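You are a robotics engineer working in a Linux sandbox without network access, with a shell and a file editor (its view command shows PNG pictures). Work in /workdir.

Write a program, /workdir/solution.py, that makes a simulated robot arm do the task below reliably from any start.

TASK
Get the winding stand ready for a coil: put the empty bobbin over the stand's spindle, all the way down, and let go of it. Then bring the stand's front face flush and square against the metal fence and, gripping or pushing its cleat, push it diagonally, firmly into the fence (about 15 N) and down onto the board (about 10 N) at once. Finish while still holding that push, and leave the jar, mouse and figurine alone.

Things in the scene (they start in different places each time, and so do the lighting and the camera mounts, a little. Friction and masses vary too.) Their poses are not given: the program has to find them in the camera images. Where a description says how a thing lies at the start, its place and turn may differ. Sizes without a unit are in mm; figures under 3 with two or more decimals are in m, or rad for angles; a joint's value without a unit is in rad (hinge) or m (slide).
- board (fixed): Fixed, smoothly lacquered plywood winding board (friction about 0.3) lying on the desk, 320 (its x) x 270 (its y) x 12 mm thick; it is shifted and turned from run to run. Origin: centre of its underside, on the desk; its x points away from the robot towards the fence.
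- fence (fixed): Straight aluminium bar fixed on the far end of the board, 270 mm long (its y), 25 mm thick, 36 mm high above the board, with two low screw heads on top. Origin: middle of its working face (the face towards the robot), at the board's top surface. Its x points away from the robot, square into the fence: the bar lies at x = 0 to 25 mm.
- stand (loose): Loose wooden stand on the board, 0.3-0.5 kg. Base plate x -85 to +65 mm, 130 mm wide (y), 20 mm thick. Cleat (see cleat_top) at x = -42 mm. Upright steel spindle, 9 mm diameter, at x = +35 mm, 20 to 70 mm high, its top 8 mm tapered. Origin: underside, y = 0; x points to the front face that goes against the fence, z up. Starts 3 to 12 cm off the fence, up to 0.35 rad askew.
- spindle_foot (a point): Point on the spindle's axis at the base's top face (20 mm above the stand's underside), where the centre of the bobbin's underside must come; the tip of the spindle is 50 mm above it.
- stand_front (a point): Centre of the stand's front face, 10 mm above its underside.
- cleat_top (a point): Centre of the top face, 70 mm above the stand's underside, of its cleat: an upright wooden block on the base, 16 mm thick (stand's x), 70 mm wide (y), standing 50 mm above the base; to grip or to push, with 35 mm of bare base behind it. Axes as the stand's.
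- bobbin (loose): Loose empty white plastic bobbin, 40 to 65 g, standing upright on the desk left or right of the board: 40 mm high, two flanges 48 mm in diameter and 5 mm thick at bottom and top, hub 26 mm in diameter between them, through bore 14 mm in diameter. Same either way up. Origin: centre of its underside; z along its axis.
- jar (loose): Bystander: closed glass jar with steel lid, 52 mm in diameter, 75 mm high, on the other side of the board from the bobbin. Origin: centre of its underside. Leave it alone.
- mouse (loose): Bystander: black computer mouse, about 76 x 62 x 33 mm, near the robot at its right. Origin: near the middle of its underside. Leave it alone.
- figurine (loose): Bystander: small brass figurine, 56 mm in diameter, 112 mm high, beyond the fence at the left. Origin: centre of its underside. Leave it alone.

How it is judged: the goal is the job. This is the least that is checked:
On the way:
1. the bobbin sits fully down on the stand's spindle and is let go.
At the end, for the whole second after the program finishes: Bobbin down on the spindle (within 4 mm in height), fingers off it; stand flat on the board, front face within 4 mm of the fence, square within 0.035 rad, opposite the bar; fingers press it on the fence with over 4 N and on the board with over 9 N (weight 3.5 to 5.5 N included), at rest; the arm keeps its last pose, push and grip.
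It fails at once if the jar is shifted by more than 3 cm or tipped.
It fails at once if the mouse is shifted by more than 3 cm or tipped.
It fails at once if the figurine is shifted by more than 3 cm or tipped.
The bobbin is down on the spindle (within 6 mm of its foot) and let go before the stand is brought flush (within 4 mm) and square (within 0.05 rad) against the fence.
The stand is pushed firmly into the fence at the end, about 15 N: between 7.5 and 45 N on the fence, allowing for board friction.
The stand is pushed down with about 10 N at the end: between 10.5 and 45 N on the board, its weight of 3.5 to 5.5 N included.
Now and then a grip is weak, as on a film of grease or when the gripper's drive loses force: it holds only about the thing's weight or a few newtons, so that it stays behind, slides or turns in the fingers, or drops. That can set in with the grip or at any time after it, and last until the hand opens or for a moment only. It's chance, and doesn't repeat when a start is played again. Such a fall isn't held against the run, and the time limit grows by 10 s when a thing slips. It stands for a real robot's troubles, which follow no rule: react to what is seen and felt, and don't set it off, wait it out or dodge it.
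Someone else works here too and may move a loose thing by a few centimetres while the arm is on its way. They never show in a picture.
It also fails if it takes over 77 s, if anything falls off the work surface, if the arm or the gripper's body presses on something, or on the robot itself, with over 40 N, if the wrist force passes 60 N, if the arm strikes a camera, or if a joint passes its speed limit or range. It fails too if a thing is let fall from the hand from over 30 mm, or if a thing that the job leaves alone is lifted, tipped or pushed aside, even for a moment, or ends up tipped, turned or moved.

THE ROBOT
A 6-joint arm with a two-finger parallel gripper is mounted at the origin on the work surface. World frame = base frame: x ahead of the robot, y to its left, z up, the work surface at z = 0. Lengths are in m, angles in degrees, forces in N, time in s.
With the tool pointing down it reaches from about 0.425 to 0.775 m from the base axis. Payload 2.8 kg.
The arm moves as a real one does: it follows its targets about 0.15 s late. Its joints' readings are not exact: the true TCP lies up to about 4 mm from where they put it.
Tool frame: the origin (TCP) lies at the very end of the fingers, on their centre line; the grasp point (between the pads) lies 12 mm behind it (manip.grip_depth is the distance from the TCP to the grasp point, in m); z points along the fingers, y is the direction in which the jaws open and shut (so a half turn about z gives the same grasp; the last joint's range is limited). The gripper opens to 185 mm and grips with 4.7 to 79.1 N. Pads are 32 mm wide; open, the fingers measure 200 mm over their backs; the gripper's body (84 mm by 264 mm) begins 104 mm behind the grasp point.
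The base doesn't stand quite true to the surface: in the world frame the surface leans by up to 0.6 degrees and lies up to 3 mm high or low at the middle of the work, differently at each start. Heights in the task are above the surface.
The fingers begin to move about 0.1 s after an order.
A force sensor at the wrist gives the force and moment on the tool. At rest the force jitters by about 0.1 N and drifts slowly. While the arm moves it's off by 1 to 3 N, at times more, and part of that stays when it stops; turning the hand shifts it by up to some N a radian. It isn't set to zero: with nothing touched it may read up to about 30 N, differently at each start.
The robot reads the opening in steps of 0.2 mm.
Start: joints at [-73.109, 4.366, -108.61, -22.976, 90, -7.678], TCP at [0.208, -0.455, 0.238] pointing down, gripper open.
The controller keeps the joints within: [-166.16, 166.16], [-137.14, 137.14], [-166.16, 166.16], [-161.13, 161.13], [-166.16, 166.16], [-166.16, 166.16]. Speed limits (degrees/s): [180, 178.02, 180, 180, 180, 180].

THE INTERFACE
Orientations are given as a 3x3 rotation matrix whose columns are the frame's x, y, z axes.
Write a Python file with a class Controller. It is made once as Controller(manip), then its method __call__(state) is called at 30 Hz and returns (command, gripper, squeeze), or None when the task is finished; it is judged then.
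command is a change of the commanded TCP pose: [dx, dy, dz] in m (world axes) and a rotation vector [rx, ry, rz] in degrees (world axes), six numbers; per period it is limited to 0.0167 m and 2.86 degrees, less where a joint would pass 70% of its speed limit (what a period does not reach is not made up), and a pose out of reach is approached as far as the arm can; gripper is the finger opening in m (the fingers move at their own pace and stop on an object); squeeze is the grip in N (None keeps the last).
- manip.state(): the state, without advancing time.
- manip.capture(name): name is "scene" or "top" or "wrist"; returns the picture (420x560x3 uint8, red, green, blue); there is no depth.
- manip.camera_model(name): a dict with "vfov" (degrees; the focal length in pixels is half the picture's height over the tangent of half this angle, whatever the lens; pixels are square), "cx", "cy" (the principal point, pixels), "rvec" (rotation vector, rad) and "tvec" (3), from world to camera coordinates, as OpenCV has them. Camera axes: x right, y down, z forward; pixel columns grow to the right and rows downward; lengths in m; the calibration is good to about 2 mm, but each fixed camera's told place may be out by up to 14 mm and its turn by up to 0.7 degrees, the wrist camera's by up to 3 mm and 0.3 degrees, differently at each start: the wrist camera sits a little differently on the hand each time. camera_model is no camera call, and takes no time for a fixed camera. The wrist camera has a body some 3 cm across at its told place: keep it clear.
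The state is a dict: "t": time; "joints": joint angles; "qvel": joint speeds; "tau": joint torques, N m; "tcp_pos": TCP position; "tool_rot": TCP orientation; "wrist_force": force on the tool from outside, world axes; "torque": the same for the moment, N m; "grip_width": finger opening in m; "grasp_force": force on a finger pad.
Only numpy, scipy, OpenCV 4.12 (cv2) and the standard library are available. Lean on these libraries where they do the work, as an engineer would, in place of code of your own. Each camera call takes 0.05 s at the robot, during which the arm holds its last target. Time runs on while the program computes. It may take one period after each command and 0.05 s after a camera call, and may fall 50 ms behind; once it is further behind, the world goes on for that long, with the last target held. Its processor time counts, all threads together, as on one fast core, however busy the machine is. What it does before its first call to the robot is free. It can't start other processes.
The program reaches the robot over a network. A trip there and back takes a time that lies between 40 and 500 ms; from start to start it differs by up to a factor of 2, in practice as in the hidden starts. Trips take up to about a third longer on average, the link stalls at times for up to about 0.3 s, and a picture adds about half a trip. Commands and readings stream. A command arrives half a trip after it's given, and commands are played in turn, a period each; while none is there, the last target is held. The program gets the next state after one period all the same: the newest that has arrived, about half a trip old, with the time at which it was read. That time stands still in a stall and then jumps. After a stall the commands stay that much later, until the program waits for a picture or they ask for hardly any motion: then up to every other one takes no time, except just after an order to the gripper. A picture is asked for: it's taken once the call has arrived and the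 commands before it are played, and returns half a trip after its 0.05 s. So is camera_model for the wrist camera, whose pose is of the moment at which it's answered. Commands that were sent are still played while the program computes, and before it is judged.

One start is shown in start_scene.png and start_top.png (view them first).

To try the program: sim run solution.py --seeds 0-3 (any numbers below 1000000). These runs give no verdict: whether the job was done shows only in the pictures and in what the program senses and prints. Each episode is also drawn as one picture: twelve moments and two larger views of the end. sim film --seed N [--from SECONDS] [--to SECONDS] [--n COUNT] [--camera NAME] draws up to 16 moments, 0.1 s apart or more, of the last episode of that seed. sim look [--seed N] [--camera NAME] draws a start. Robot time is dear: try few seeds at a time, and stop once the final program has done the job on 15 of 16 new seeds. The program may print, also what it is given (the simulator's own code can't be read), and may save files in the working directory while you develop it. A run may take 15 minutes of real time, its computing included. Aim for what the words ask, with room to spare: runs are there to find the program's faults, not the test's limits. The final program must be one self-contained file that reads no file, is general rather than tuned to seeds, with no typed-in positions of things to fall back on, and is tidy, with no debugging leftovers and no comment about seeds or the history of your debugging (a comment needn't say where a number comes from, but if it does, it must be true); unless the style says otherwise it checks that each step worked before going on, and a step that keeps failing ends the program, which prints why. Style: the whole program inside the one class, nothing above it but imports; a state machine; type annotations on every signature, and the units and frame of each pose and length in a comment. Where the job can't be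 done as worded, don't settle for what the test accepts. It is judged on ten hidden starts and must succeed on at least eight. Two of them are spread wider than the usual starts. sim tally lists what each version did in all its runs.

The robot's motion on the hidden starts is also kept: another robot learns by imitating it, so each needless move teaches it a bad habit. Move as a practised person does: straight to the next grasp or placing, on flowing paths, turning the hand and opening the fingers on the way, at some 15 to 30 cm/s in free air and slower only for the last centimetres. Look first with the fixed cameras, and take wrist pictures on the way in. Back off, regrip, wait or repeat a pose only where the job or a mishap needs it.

View /workdir/start_scene.png

View /workdir/start_top.png

```bash
cd /workdir; ls -la; sim --help; sim run --help; sim look --help; sim film --help; nproc; python3 -V
```

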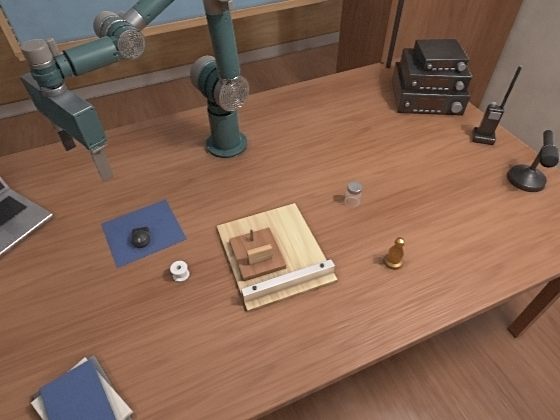

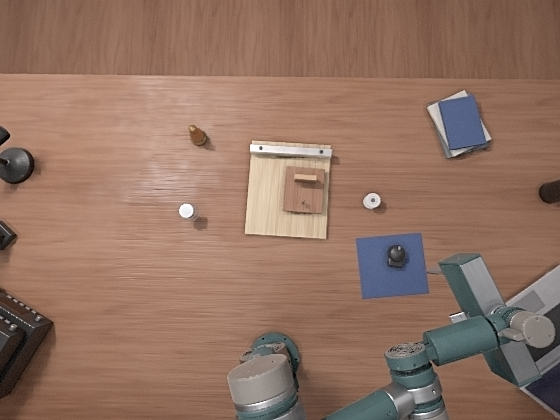

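```text
total 624
drwxr-xr-x  3 agent agent   4096 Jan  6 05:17 .
drwxr-xr-x 23 root  root    4096 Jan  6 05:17 ..
drwxr-xr-x  2 agent agent   4096 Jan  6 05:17 pics
-rw-r--r--  1 agent agent 317605 Jan  1  1970 start_scene.png
-rw-r--r--  1 agent agent 303784 Jan  1  1970 start_top.png
usage: sim [-h] {run,look,film,tally} ...

positional arguments:
  {run,look,film,tally}

options:
  -h, --help            show this help message and exit
usage: sim run [-h] [--seeds SEEDS] [--film] program

positional arguments:
  program

options:
  -h, --help     show this help message and exit
  --seeds SEEDS
  --film
usage: sim look [-h] [--seed SEED] [--camera CAMERA]

options:
  -h, --help       show this help message and exit
  --seed SEED
  --camera CAMERA
usage: sim film [-h] [--seed SEED] [--from START] [--to STOP] [--n N]
                [--camera CAMERA]

options:
  -h, --help       show this help message and exit
  --seed SEED
  --from START
  --to STOP
  --n N
  --camera CAMERA
4
Python 3.13.15
```

```bash
cd /workdir; python3 -c "
import cv2,numpy as np
a=cv2.imread('start_scene.png')[180:330,150:370];b=cv2.imread('start_top.png')[110:260,200:420]
cv2.imwrite('z.png',np.vstack([cv2.resize(x,None,fx=4,fy=4,interpolation=cv2.INTER_CUBIC) for x in (a,b)]))"
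for s in 0 1 2 3; do sim look --seed $s; done; ls pics
```

View /workdir/z.png

```text
picture: /workdir/pics/look_1.png
picture: /workdir/pics/look_2.png
picture: /workdir/pics/look_3.png
picture: /workdir/pics/look_4.png
look_1.png
look_2.png
look_3.png
look_4.png
```

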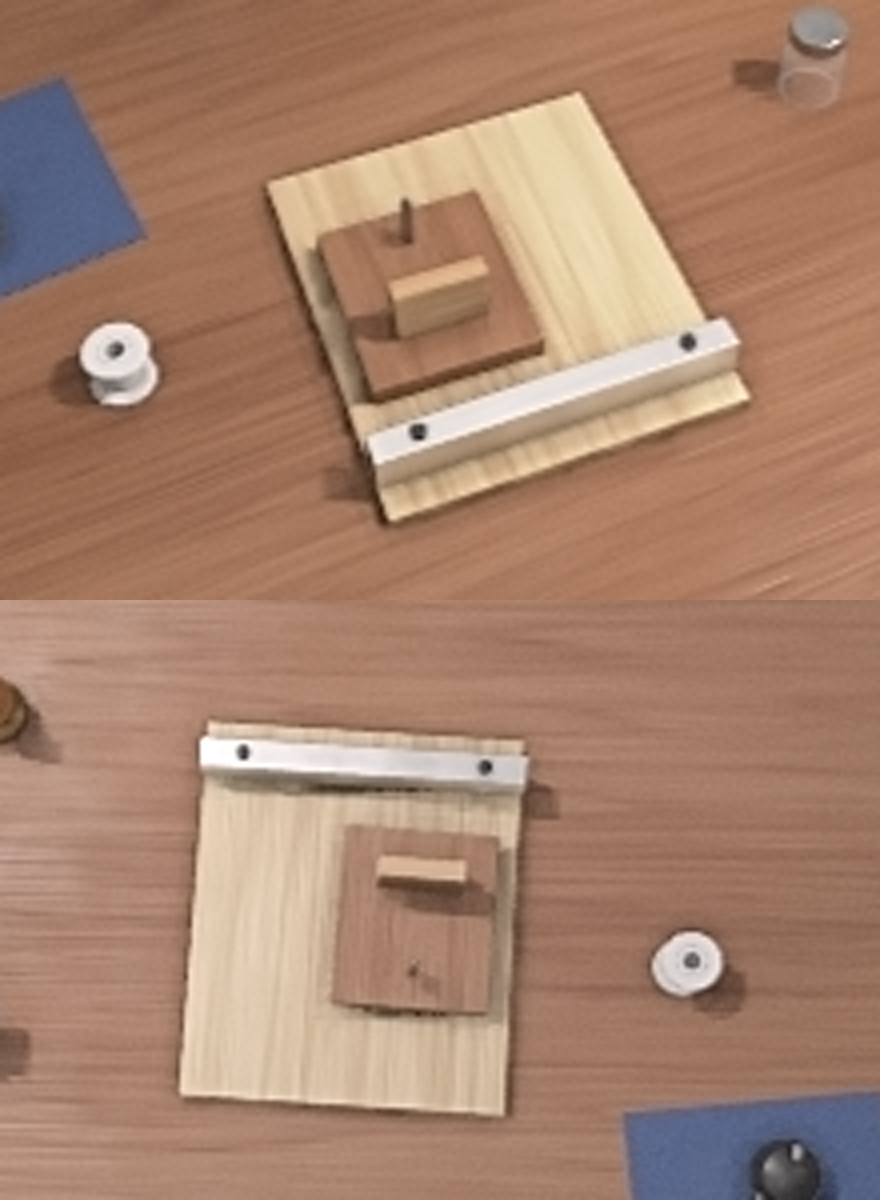

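View /workdir/pics/look_1.png

```bash
cd /workdir; for s in $(seq 0 23); do sim look --seed $s --camera top; done; python3 -c "
import cv2;print(cv2.imread('pics/look_5.png').shape)"
```

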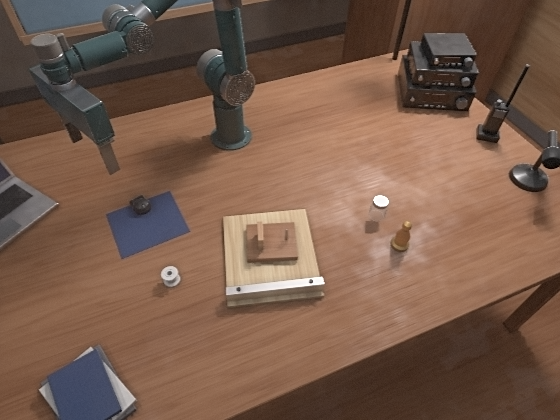

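```text
picture: /workdir/pics/look_5.png
picture: /workdir/pics/look_6.png
picture: /workdir/pics/look_7.png
picture: /workdir/pics/look_8.png
picture: /workdir/pics/look_9.png
picture: /workdir/pics/look_10.png
picture: /workdir/pics/look_11.png
picture: /workdir/pics/look_12.png
picture: /workdir/pics/look_13.png
picture: /workdir/pics/look_14.png
picture: /workdir/pics/look_15.png
picture: /workdir/pics/look_16.png
picture: /workdir/pics/look_17.png
picture: /workdir/pics/look_18.png
picture: /workdir/pics/look_19.png
picture: /workdir/pics/look_20.png
picture: /workdir/pics/look_21.png
picture: /workdir/pics/look_22.png
picture: /workdir/pics/look_23.png
picture: /workdir/pics/look_24.png
picture: /workdir/pics/look_25.png
picture: /workdir/pics/look_26.png
picture: /workdir/pics/look_27.png
picture: /workdir/pics/look_28.png
(420, 560, 3)
```

```bash
cd /workdir; python3 -c "
import cv2,numpy as np
ims=[]
for i in range(24):
    a=cv2.resize(cv2.imread(f'pics/look_{i+5}.png')[90:290,150:420],None,fx=1.5,fy=1.5,interpolation=cv2.INTER_CUBIC);cv2.putText(a,str(i),(5,20),0,.7,(255,255,255),2);ims.append(a)
cv2.imwrite('z.png',np.vstack([np.hstack(ims[i:i+4]) for i in range(0,24,4)]))"
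```

View /workdir/z.png

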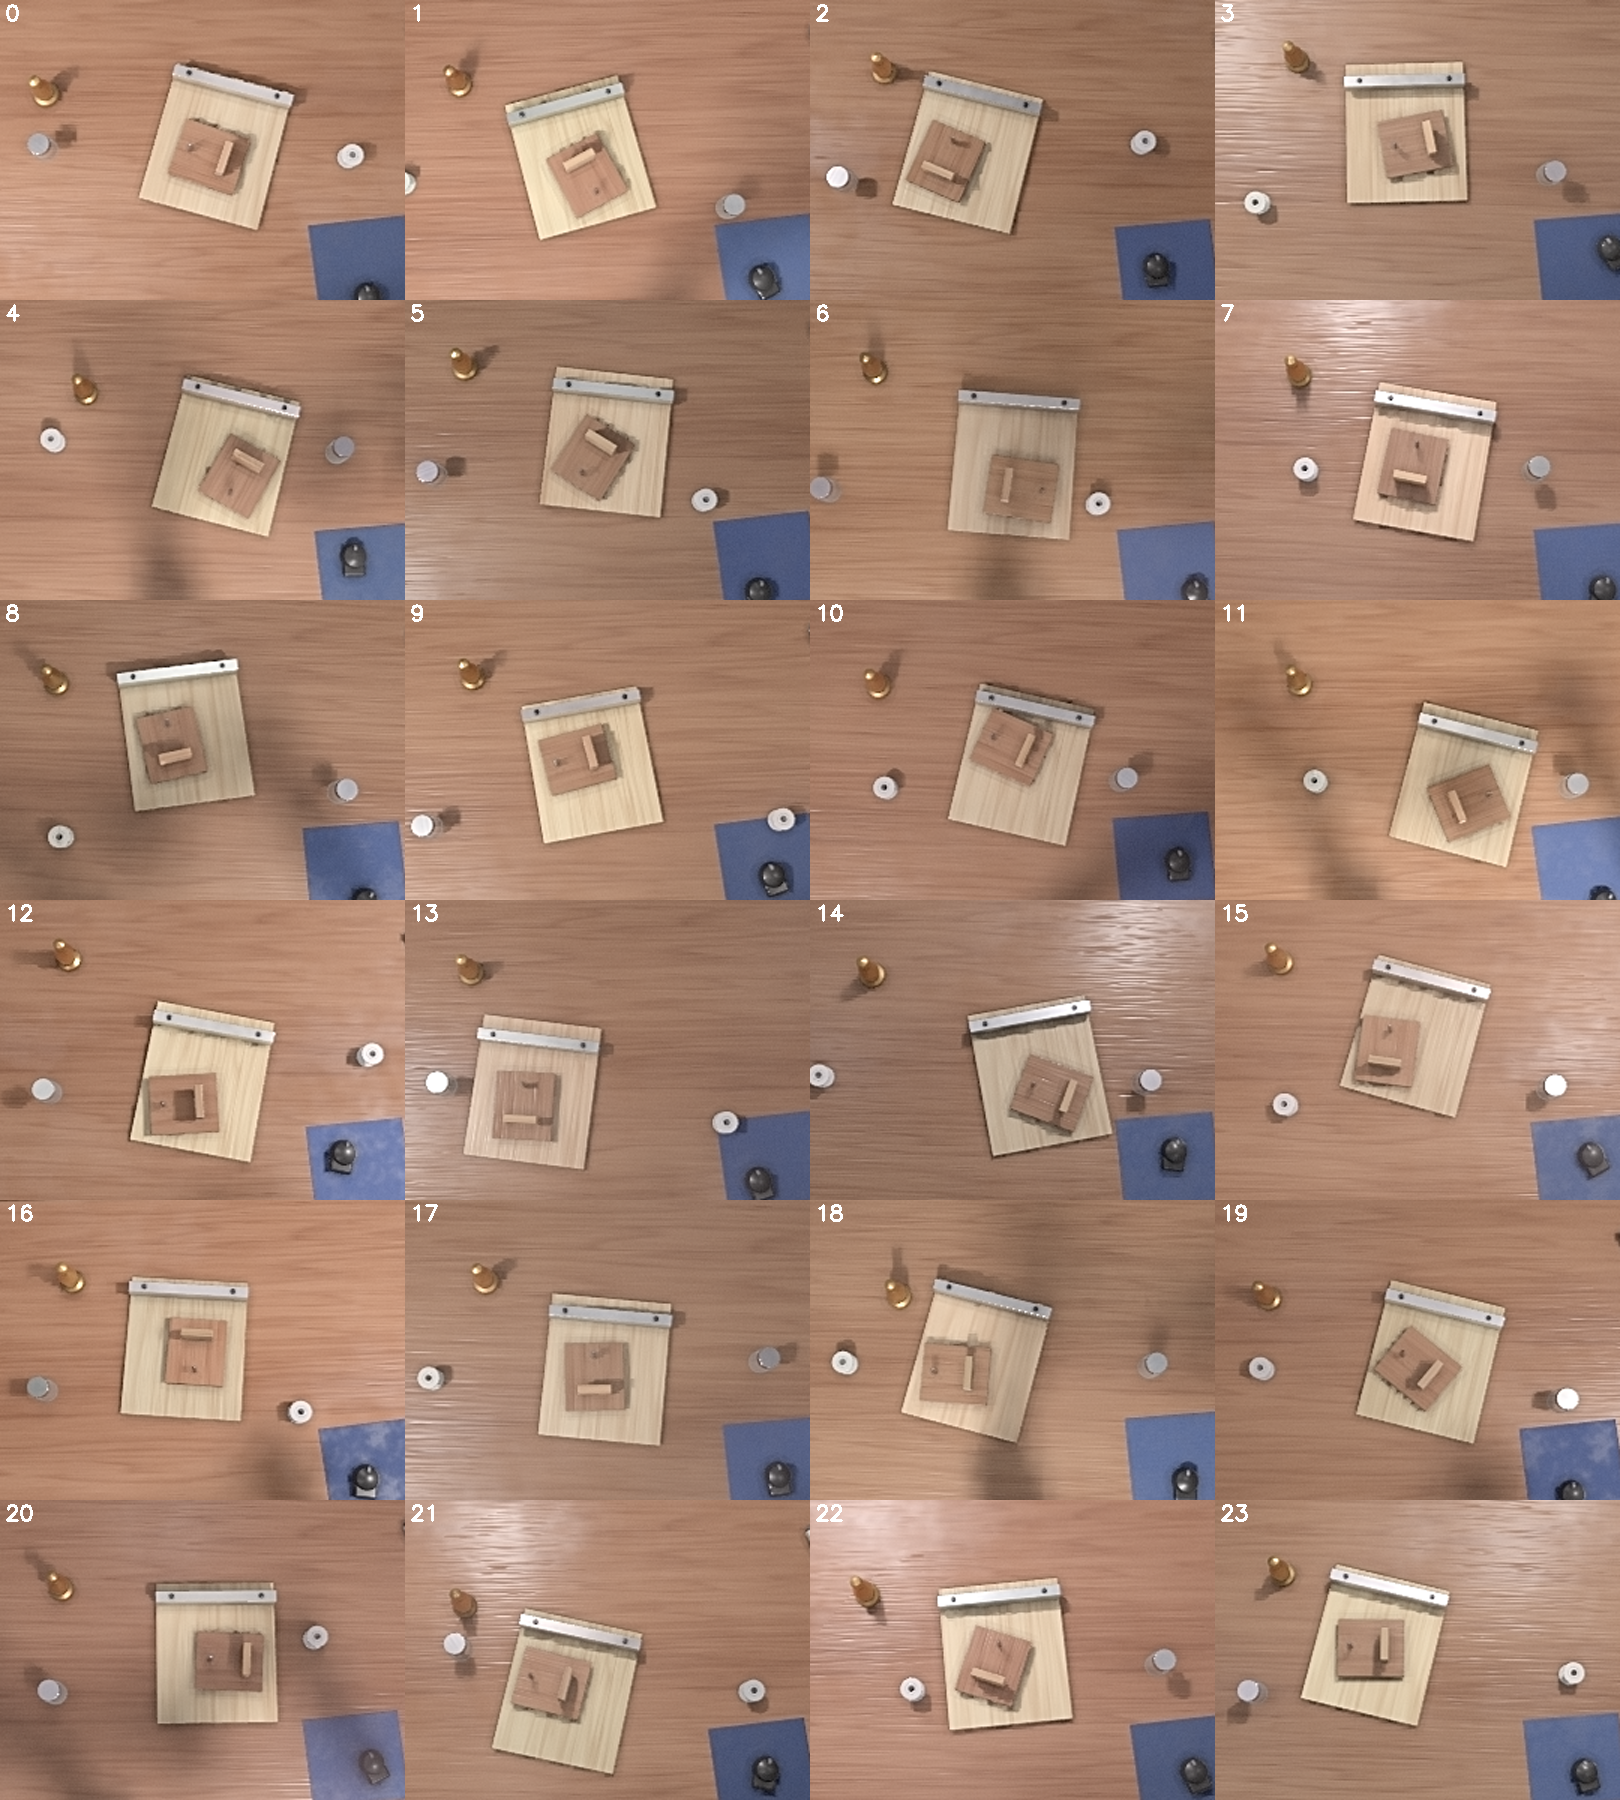

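```bash
cd /workdir; mkdir -p dev; cat > dev/probe.py <<'E'
import numpy as np, cv2, pickle, time
from scipy.spatial.transform import Rotation as Rot
class Controller:
    def __init__(s,m):
        s.m=m; s.g=None; s.rec=[]
    def snap(s,n,tag):
        t0=s.m.state()['t']
        im=s.m.capture(n); t1=s.m.state()['t']; c=s.m.camera_model(n); st=s.m.state()
        print(tag,n,t0,t1,st['t'],c)
        s.rec.append((tag,n,im,c,st)); pickle.dump(s.rec,open('/workdir/dev/probe.pkl','wb'))
    def go(s,p,yaw,g,T):
        p=np.array(p); p0=s.p.copy(); y0=s.yaw; n=int(T*30)
        for i in range(1,n+1):
            u=i/n;u=u*u*(3-2*u)
            q=p0+(p-p0)*u; y=y0+(yaw-y0)*u
            yield np.r_[q-s.p,0,0,y-s.yaw],g,20
            s.p=q;s.yaw=y
        for i in range(15): yield np.zeros(6),g,20
        print({k:np.round(v,3).tolist() for k,v in s.st.items()})
    def run(s):
        print(s.st, s.m.grip_depth, [a for a in dir(s.m) if a[0]!='_'])
        for n in('top','scene','wrist'): s.snap(n,'start')
        s.p=s.st['tcp_pos'].copy(); R=s.st['tool_rot']; s.yaw=np.degrees(np.arctan2(R[1,0],R[0,0])); y=s.yaw
        print('yaw',y)
        yield from s.go([.55,-.25,.2],y+60,.09,2); s.snap('wrist','a')
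        yield from s.go([.58,0,.2],y+65,.05,1.5); s.snap('wrist','b'); s.snap('scene','b'); s.snap('top','b')
        yield from s.go([.58,0,.12],y+155,.026,1.5); s.snap('wrist','c'); s.snap('scene','c')
        yield from s.go([.58,0,.12],y-25,.016,2.5); s.snap('wrist','d'); s.snap('scene','d')
    def __call__(s,st):
        s.st=st
        if s.g is None: s.g=s.run()
        return next(s.g,None)
E
sim run dev/probe.py --seeds 0
```

```text
seed 0: ran (12.26 s)
  peaks (forces smoothed over 0.04 s; joint_speed as a share of its limit): {'wrist_N': 1.07, 'joint_speed': 0.48}
  printed:
    {'t': 0.0, 'joints': array([ -73.10936066,    4.39733574, -108.6585931 ,  -22.94551155,
             90.00012017,   -7.67778775]), 'qvel': array([ 0.02132218, -0.0126859 , -0.0020926 , -0.03561673, -0.02639513,
            0.01038922]), 'tau': array([-2.43109910e-03, -2.74951006e+01,  2.38407091e+01, -5.49314767e+00,
           -6.85515171e-03,  2.68907598e-02]), 'tcp_pos': array([ 0.20776667, -0.45425959,  0.23771282]), 'tool_rot': array([[ 4.15779159e-01, -9.09465436e-01, -5.57916745e-04],
           [-9.09463603e-01, -4.15779452e-01,  1.84461838e-03],
           [-1.90958698e-03, -2.59548907e-04, -9.99998143e-01]]), 'wrist_force': array([  9.30219154,  18.09339092, -30.32011694]), 'torque': array([ 0.5752949 , -0.02113088,  0.16444591]), 'grasp_force': 0.0, 'grip_width': 0.184611} 0.0115 ['IKError', 'camera_model', 'capture', 'grip_depth', 'state']
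    start top 0.0 0.0917 0.0917 {'vfov': 59.52533571786828, 'cx': 278.73650058692186, 'cy': 208.62076002812782, 'rvec': array([ 2.13460666, -2.16320721,  0.14352568]), 'tvec': array([-0.00643795,  0.49863496,  1.169614  ])}
    start scene 0.0917 0.2083 0.2083 {'vfov': 54.40632232721927, 'cx': 278.78223082645263, 'cy': 213.57703817475817, 'rvec': array([ 2.09041039,  1.38985298, -0.49056709]), 'tvec': array([-0.19001926, -0.27919635,  1.60215127])}
    start wrist 0.2083 0.3167 0.3583 {'vfov': 52.63783678827049, 'cx': 278.8767972109603, 'cy': 215.94591553528264, 'rvec': array([-0.65495299,  3.00103277,  0.35132991]), 'tvec': array([-9.09797721e-05,  4.56147937e-01,  5.67845176e-01])}
    yaw -65.43155882334595
    {'t': 2.858, 'joints': [-30.868, 22.267, -93.303, -25.602, 90.0, -25.392], 'qvel': [-0.001, 0.176, 0.201, 0.11, -0.004, -0.041], 'tau': [5.187, -20.068, 24.42, -2.808, -0.079, -0.717], 'tcp_pos': [0.55, -0.251, 0.201], 'tool_rot': [[0.995, -0.095, 0.0], [-0.095, -0.995, -0.0], [0.001, 0.0, -1.0]], 'wrist_force': [1.151, 15.252, -30.446], 'torque': [0.244, 0.074, 0.054], 'grasp_force': 0.0, 'grip_width': 0.09}
    a wrist 2.8583 2.9667 3.0083 {'vfov': 52.63783678827049, 'cx': 278.8767972109603, 'cy': 215.94591553528264, 'rvec': array([-2.00179605,  2.20072028,  0.25469222]), 'tvec': array([-0.19756173,  0.5350779 ,  0.54737464])}
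    {'t': 5.008, 'joints': [-6.701, 18.825, -98.558, -27.428, 90.0, -6.231], 'qvel': [0.004, 0.111, 0.1, 0.213, -0.002, 0.041], 'tau': [4.761, -18.439, 24.23, -2.774, 0.003, 0.756], 'tcp_pos': [0.58, -0.001, 0.201], 'tool_rot': [[1.0, -0.008, 0.001], [-0.008, -1.0, -0.0], [0.001, 0.0, -1.0]], 'wrist_force': [0.624, 14.674, -30.594], 'torque': [0.215, 0.074, 0.041], 'grasp_force': 0.0, 'grip_width': 0.05}
    b wrist 5.0083 5.125 5.1667 {'vfov': 52.63783678827049, 'cx': 278.8767972109603, 'cy': 215.94591553528264, 'rvec': array([-2.09150177,  2.10690941,  0.24362395]), 'tvec': array([0.00358984, 0.54392103, 0.5494337 ])}
    b scene 5.1667 5.275 5.275 {'vfov': 54.40632232721927, 'cx': 278.78223082645263, 'cy': 213.57703817475817, 'rvec': array([ 2.09041039,  1.38985298, -0.49056709]), 'tvec': array([-0.19001926, -0.27919635,  1.60215127])}
    b top 5.275 5.3833 5.3833 {'vfov': 59.52533571786828, 'cx': 278.73650058692186, 'cy': 208.62076002812782, 'rvec': array([ 2.13460666, -2.16320721,  0.14352568]), 'tvec': array([-0.00643795,  0.49863496,  1.169614  ])}
    {'t': 7.383, 'joints': [-6.654, 26.279, -106.689, -42.988, 90.0, -95.337], 'qvel': [0.014, -0.039, -0.363, -0.333, 0.027, -0.248], 'tau': [4.336, -20.086, 9.186, -8.134, 0.004, -0.702], 'tcp_pos': [0.58, -0.0, 0.121], 'tool_rot': [[0.023, 1.0, 0.0], [1.0, -0.023, -0.0], [-0.0, 0.0, -1.0]], 'wrist_force': [2.721, 2.721, -30.411], 'torque': [0.02, -0.358, -0.033], 'grasp_force': 0.0, 'grip_width': 0.026}
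    c wrist 7.3833 7.5 7.5417 {'vfov': 52.63783678827049, 'cx': 278.8767972109603, 'cy': 215.94591553528264, 'rvec': array([-2.91018347e+00,  3.16328508e-02,  2.54898021e-03]), 'tvec': array([-0.57987678,  0.00924759,  0.34129472])}
    c scene 7.5417 7.65 7.65 {'vfov': 54.40632232721927, 'cx': 278.78223082645263, 'cy': 213.57703817475817, 'rvec': array([ 2.09041039,  1.38985298, -0.49056709]), 'tvec': array([-0.19001926, -0.27919635,  1.60215127])}
    {'t': 10.65, 'joints': [-6.654, 26.279, -106.764, -43.051, 90.0, 67.992], 'qvel': [-0.019, -0.006, 0.001, -0.025, -0.034, 0.325], 'tau': [3.647, -18.244, 9.074, -8.27, -0.035, 0.662], 'tcp_pos': [0.58, -0.0, 0.121], 'tool_rot': [[0.265, -0.964, 0.0], [-0.964, -0.265, -0.0], [0.0, -0.0, -1.0]], 'wrist_force': [10.672, 17.962, -30.067], 'torque': [0.596, -0.059, 0.176], 'grasp_force': 0.0, 'grip_width': 0.016}
    d wrist 10.65 10.7833 10.825 {'vfov': 52.63783678827049, 'cx': 278.8767972109603, 'cy': 215.94591553528264, 'rvec': array([-0.4133667 ,  3.06190451,  0.35551108]), 'tvec': array([0.55955205, 0.14747053, 0.37440071])}
    d scene 10.825 10.9417 10.9417 {'vfov': 54.40632232721927, 'cx': 278.78223082645263, 'cy': 213.57703817475817, 'rvec': array([ 2.09041039,  1.38985298, -0.49056709]), 'tvec': array([-0.19001926, -0.27919635,  1.60215127])}
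seed 0 drawn, picture: /workdir/pics/film_1_0.png
1 run
```

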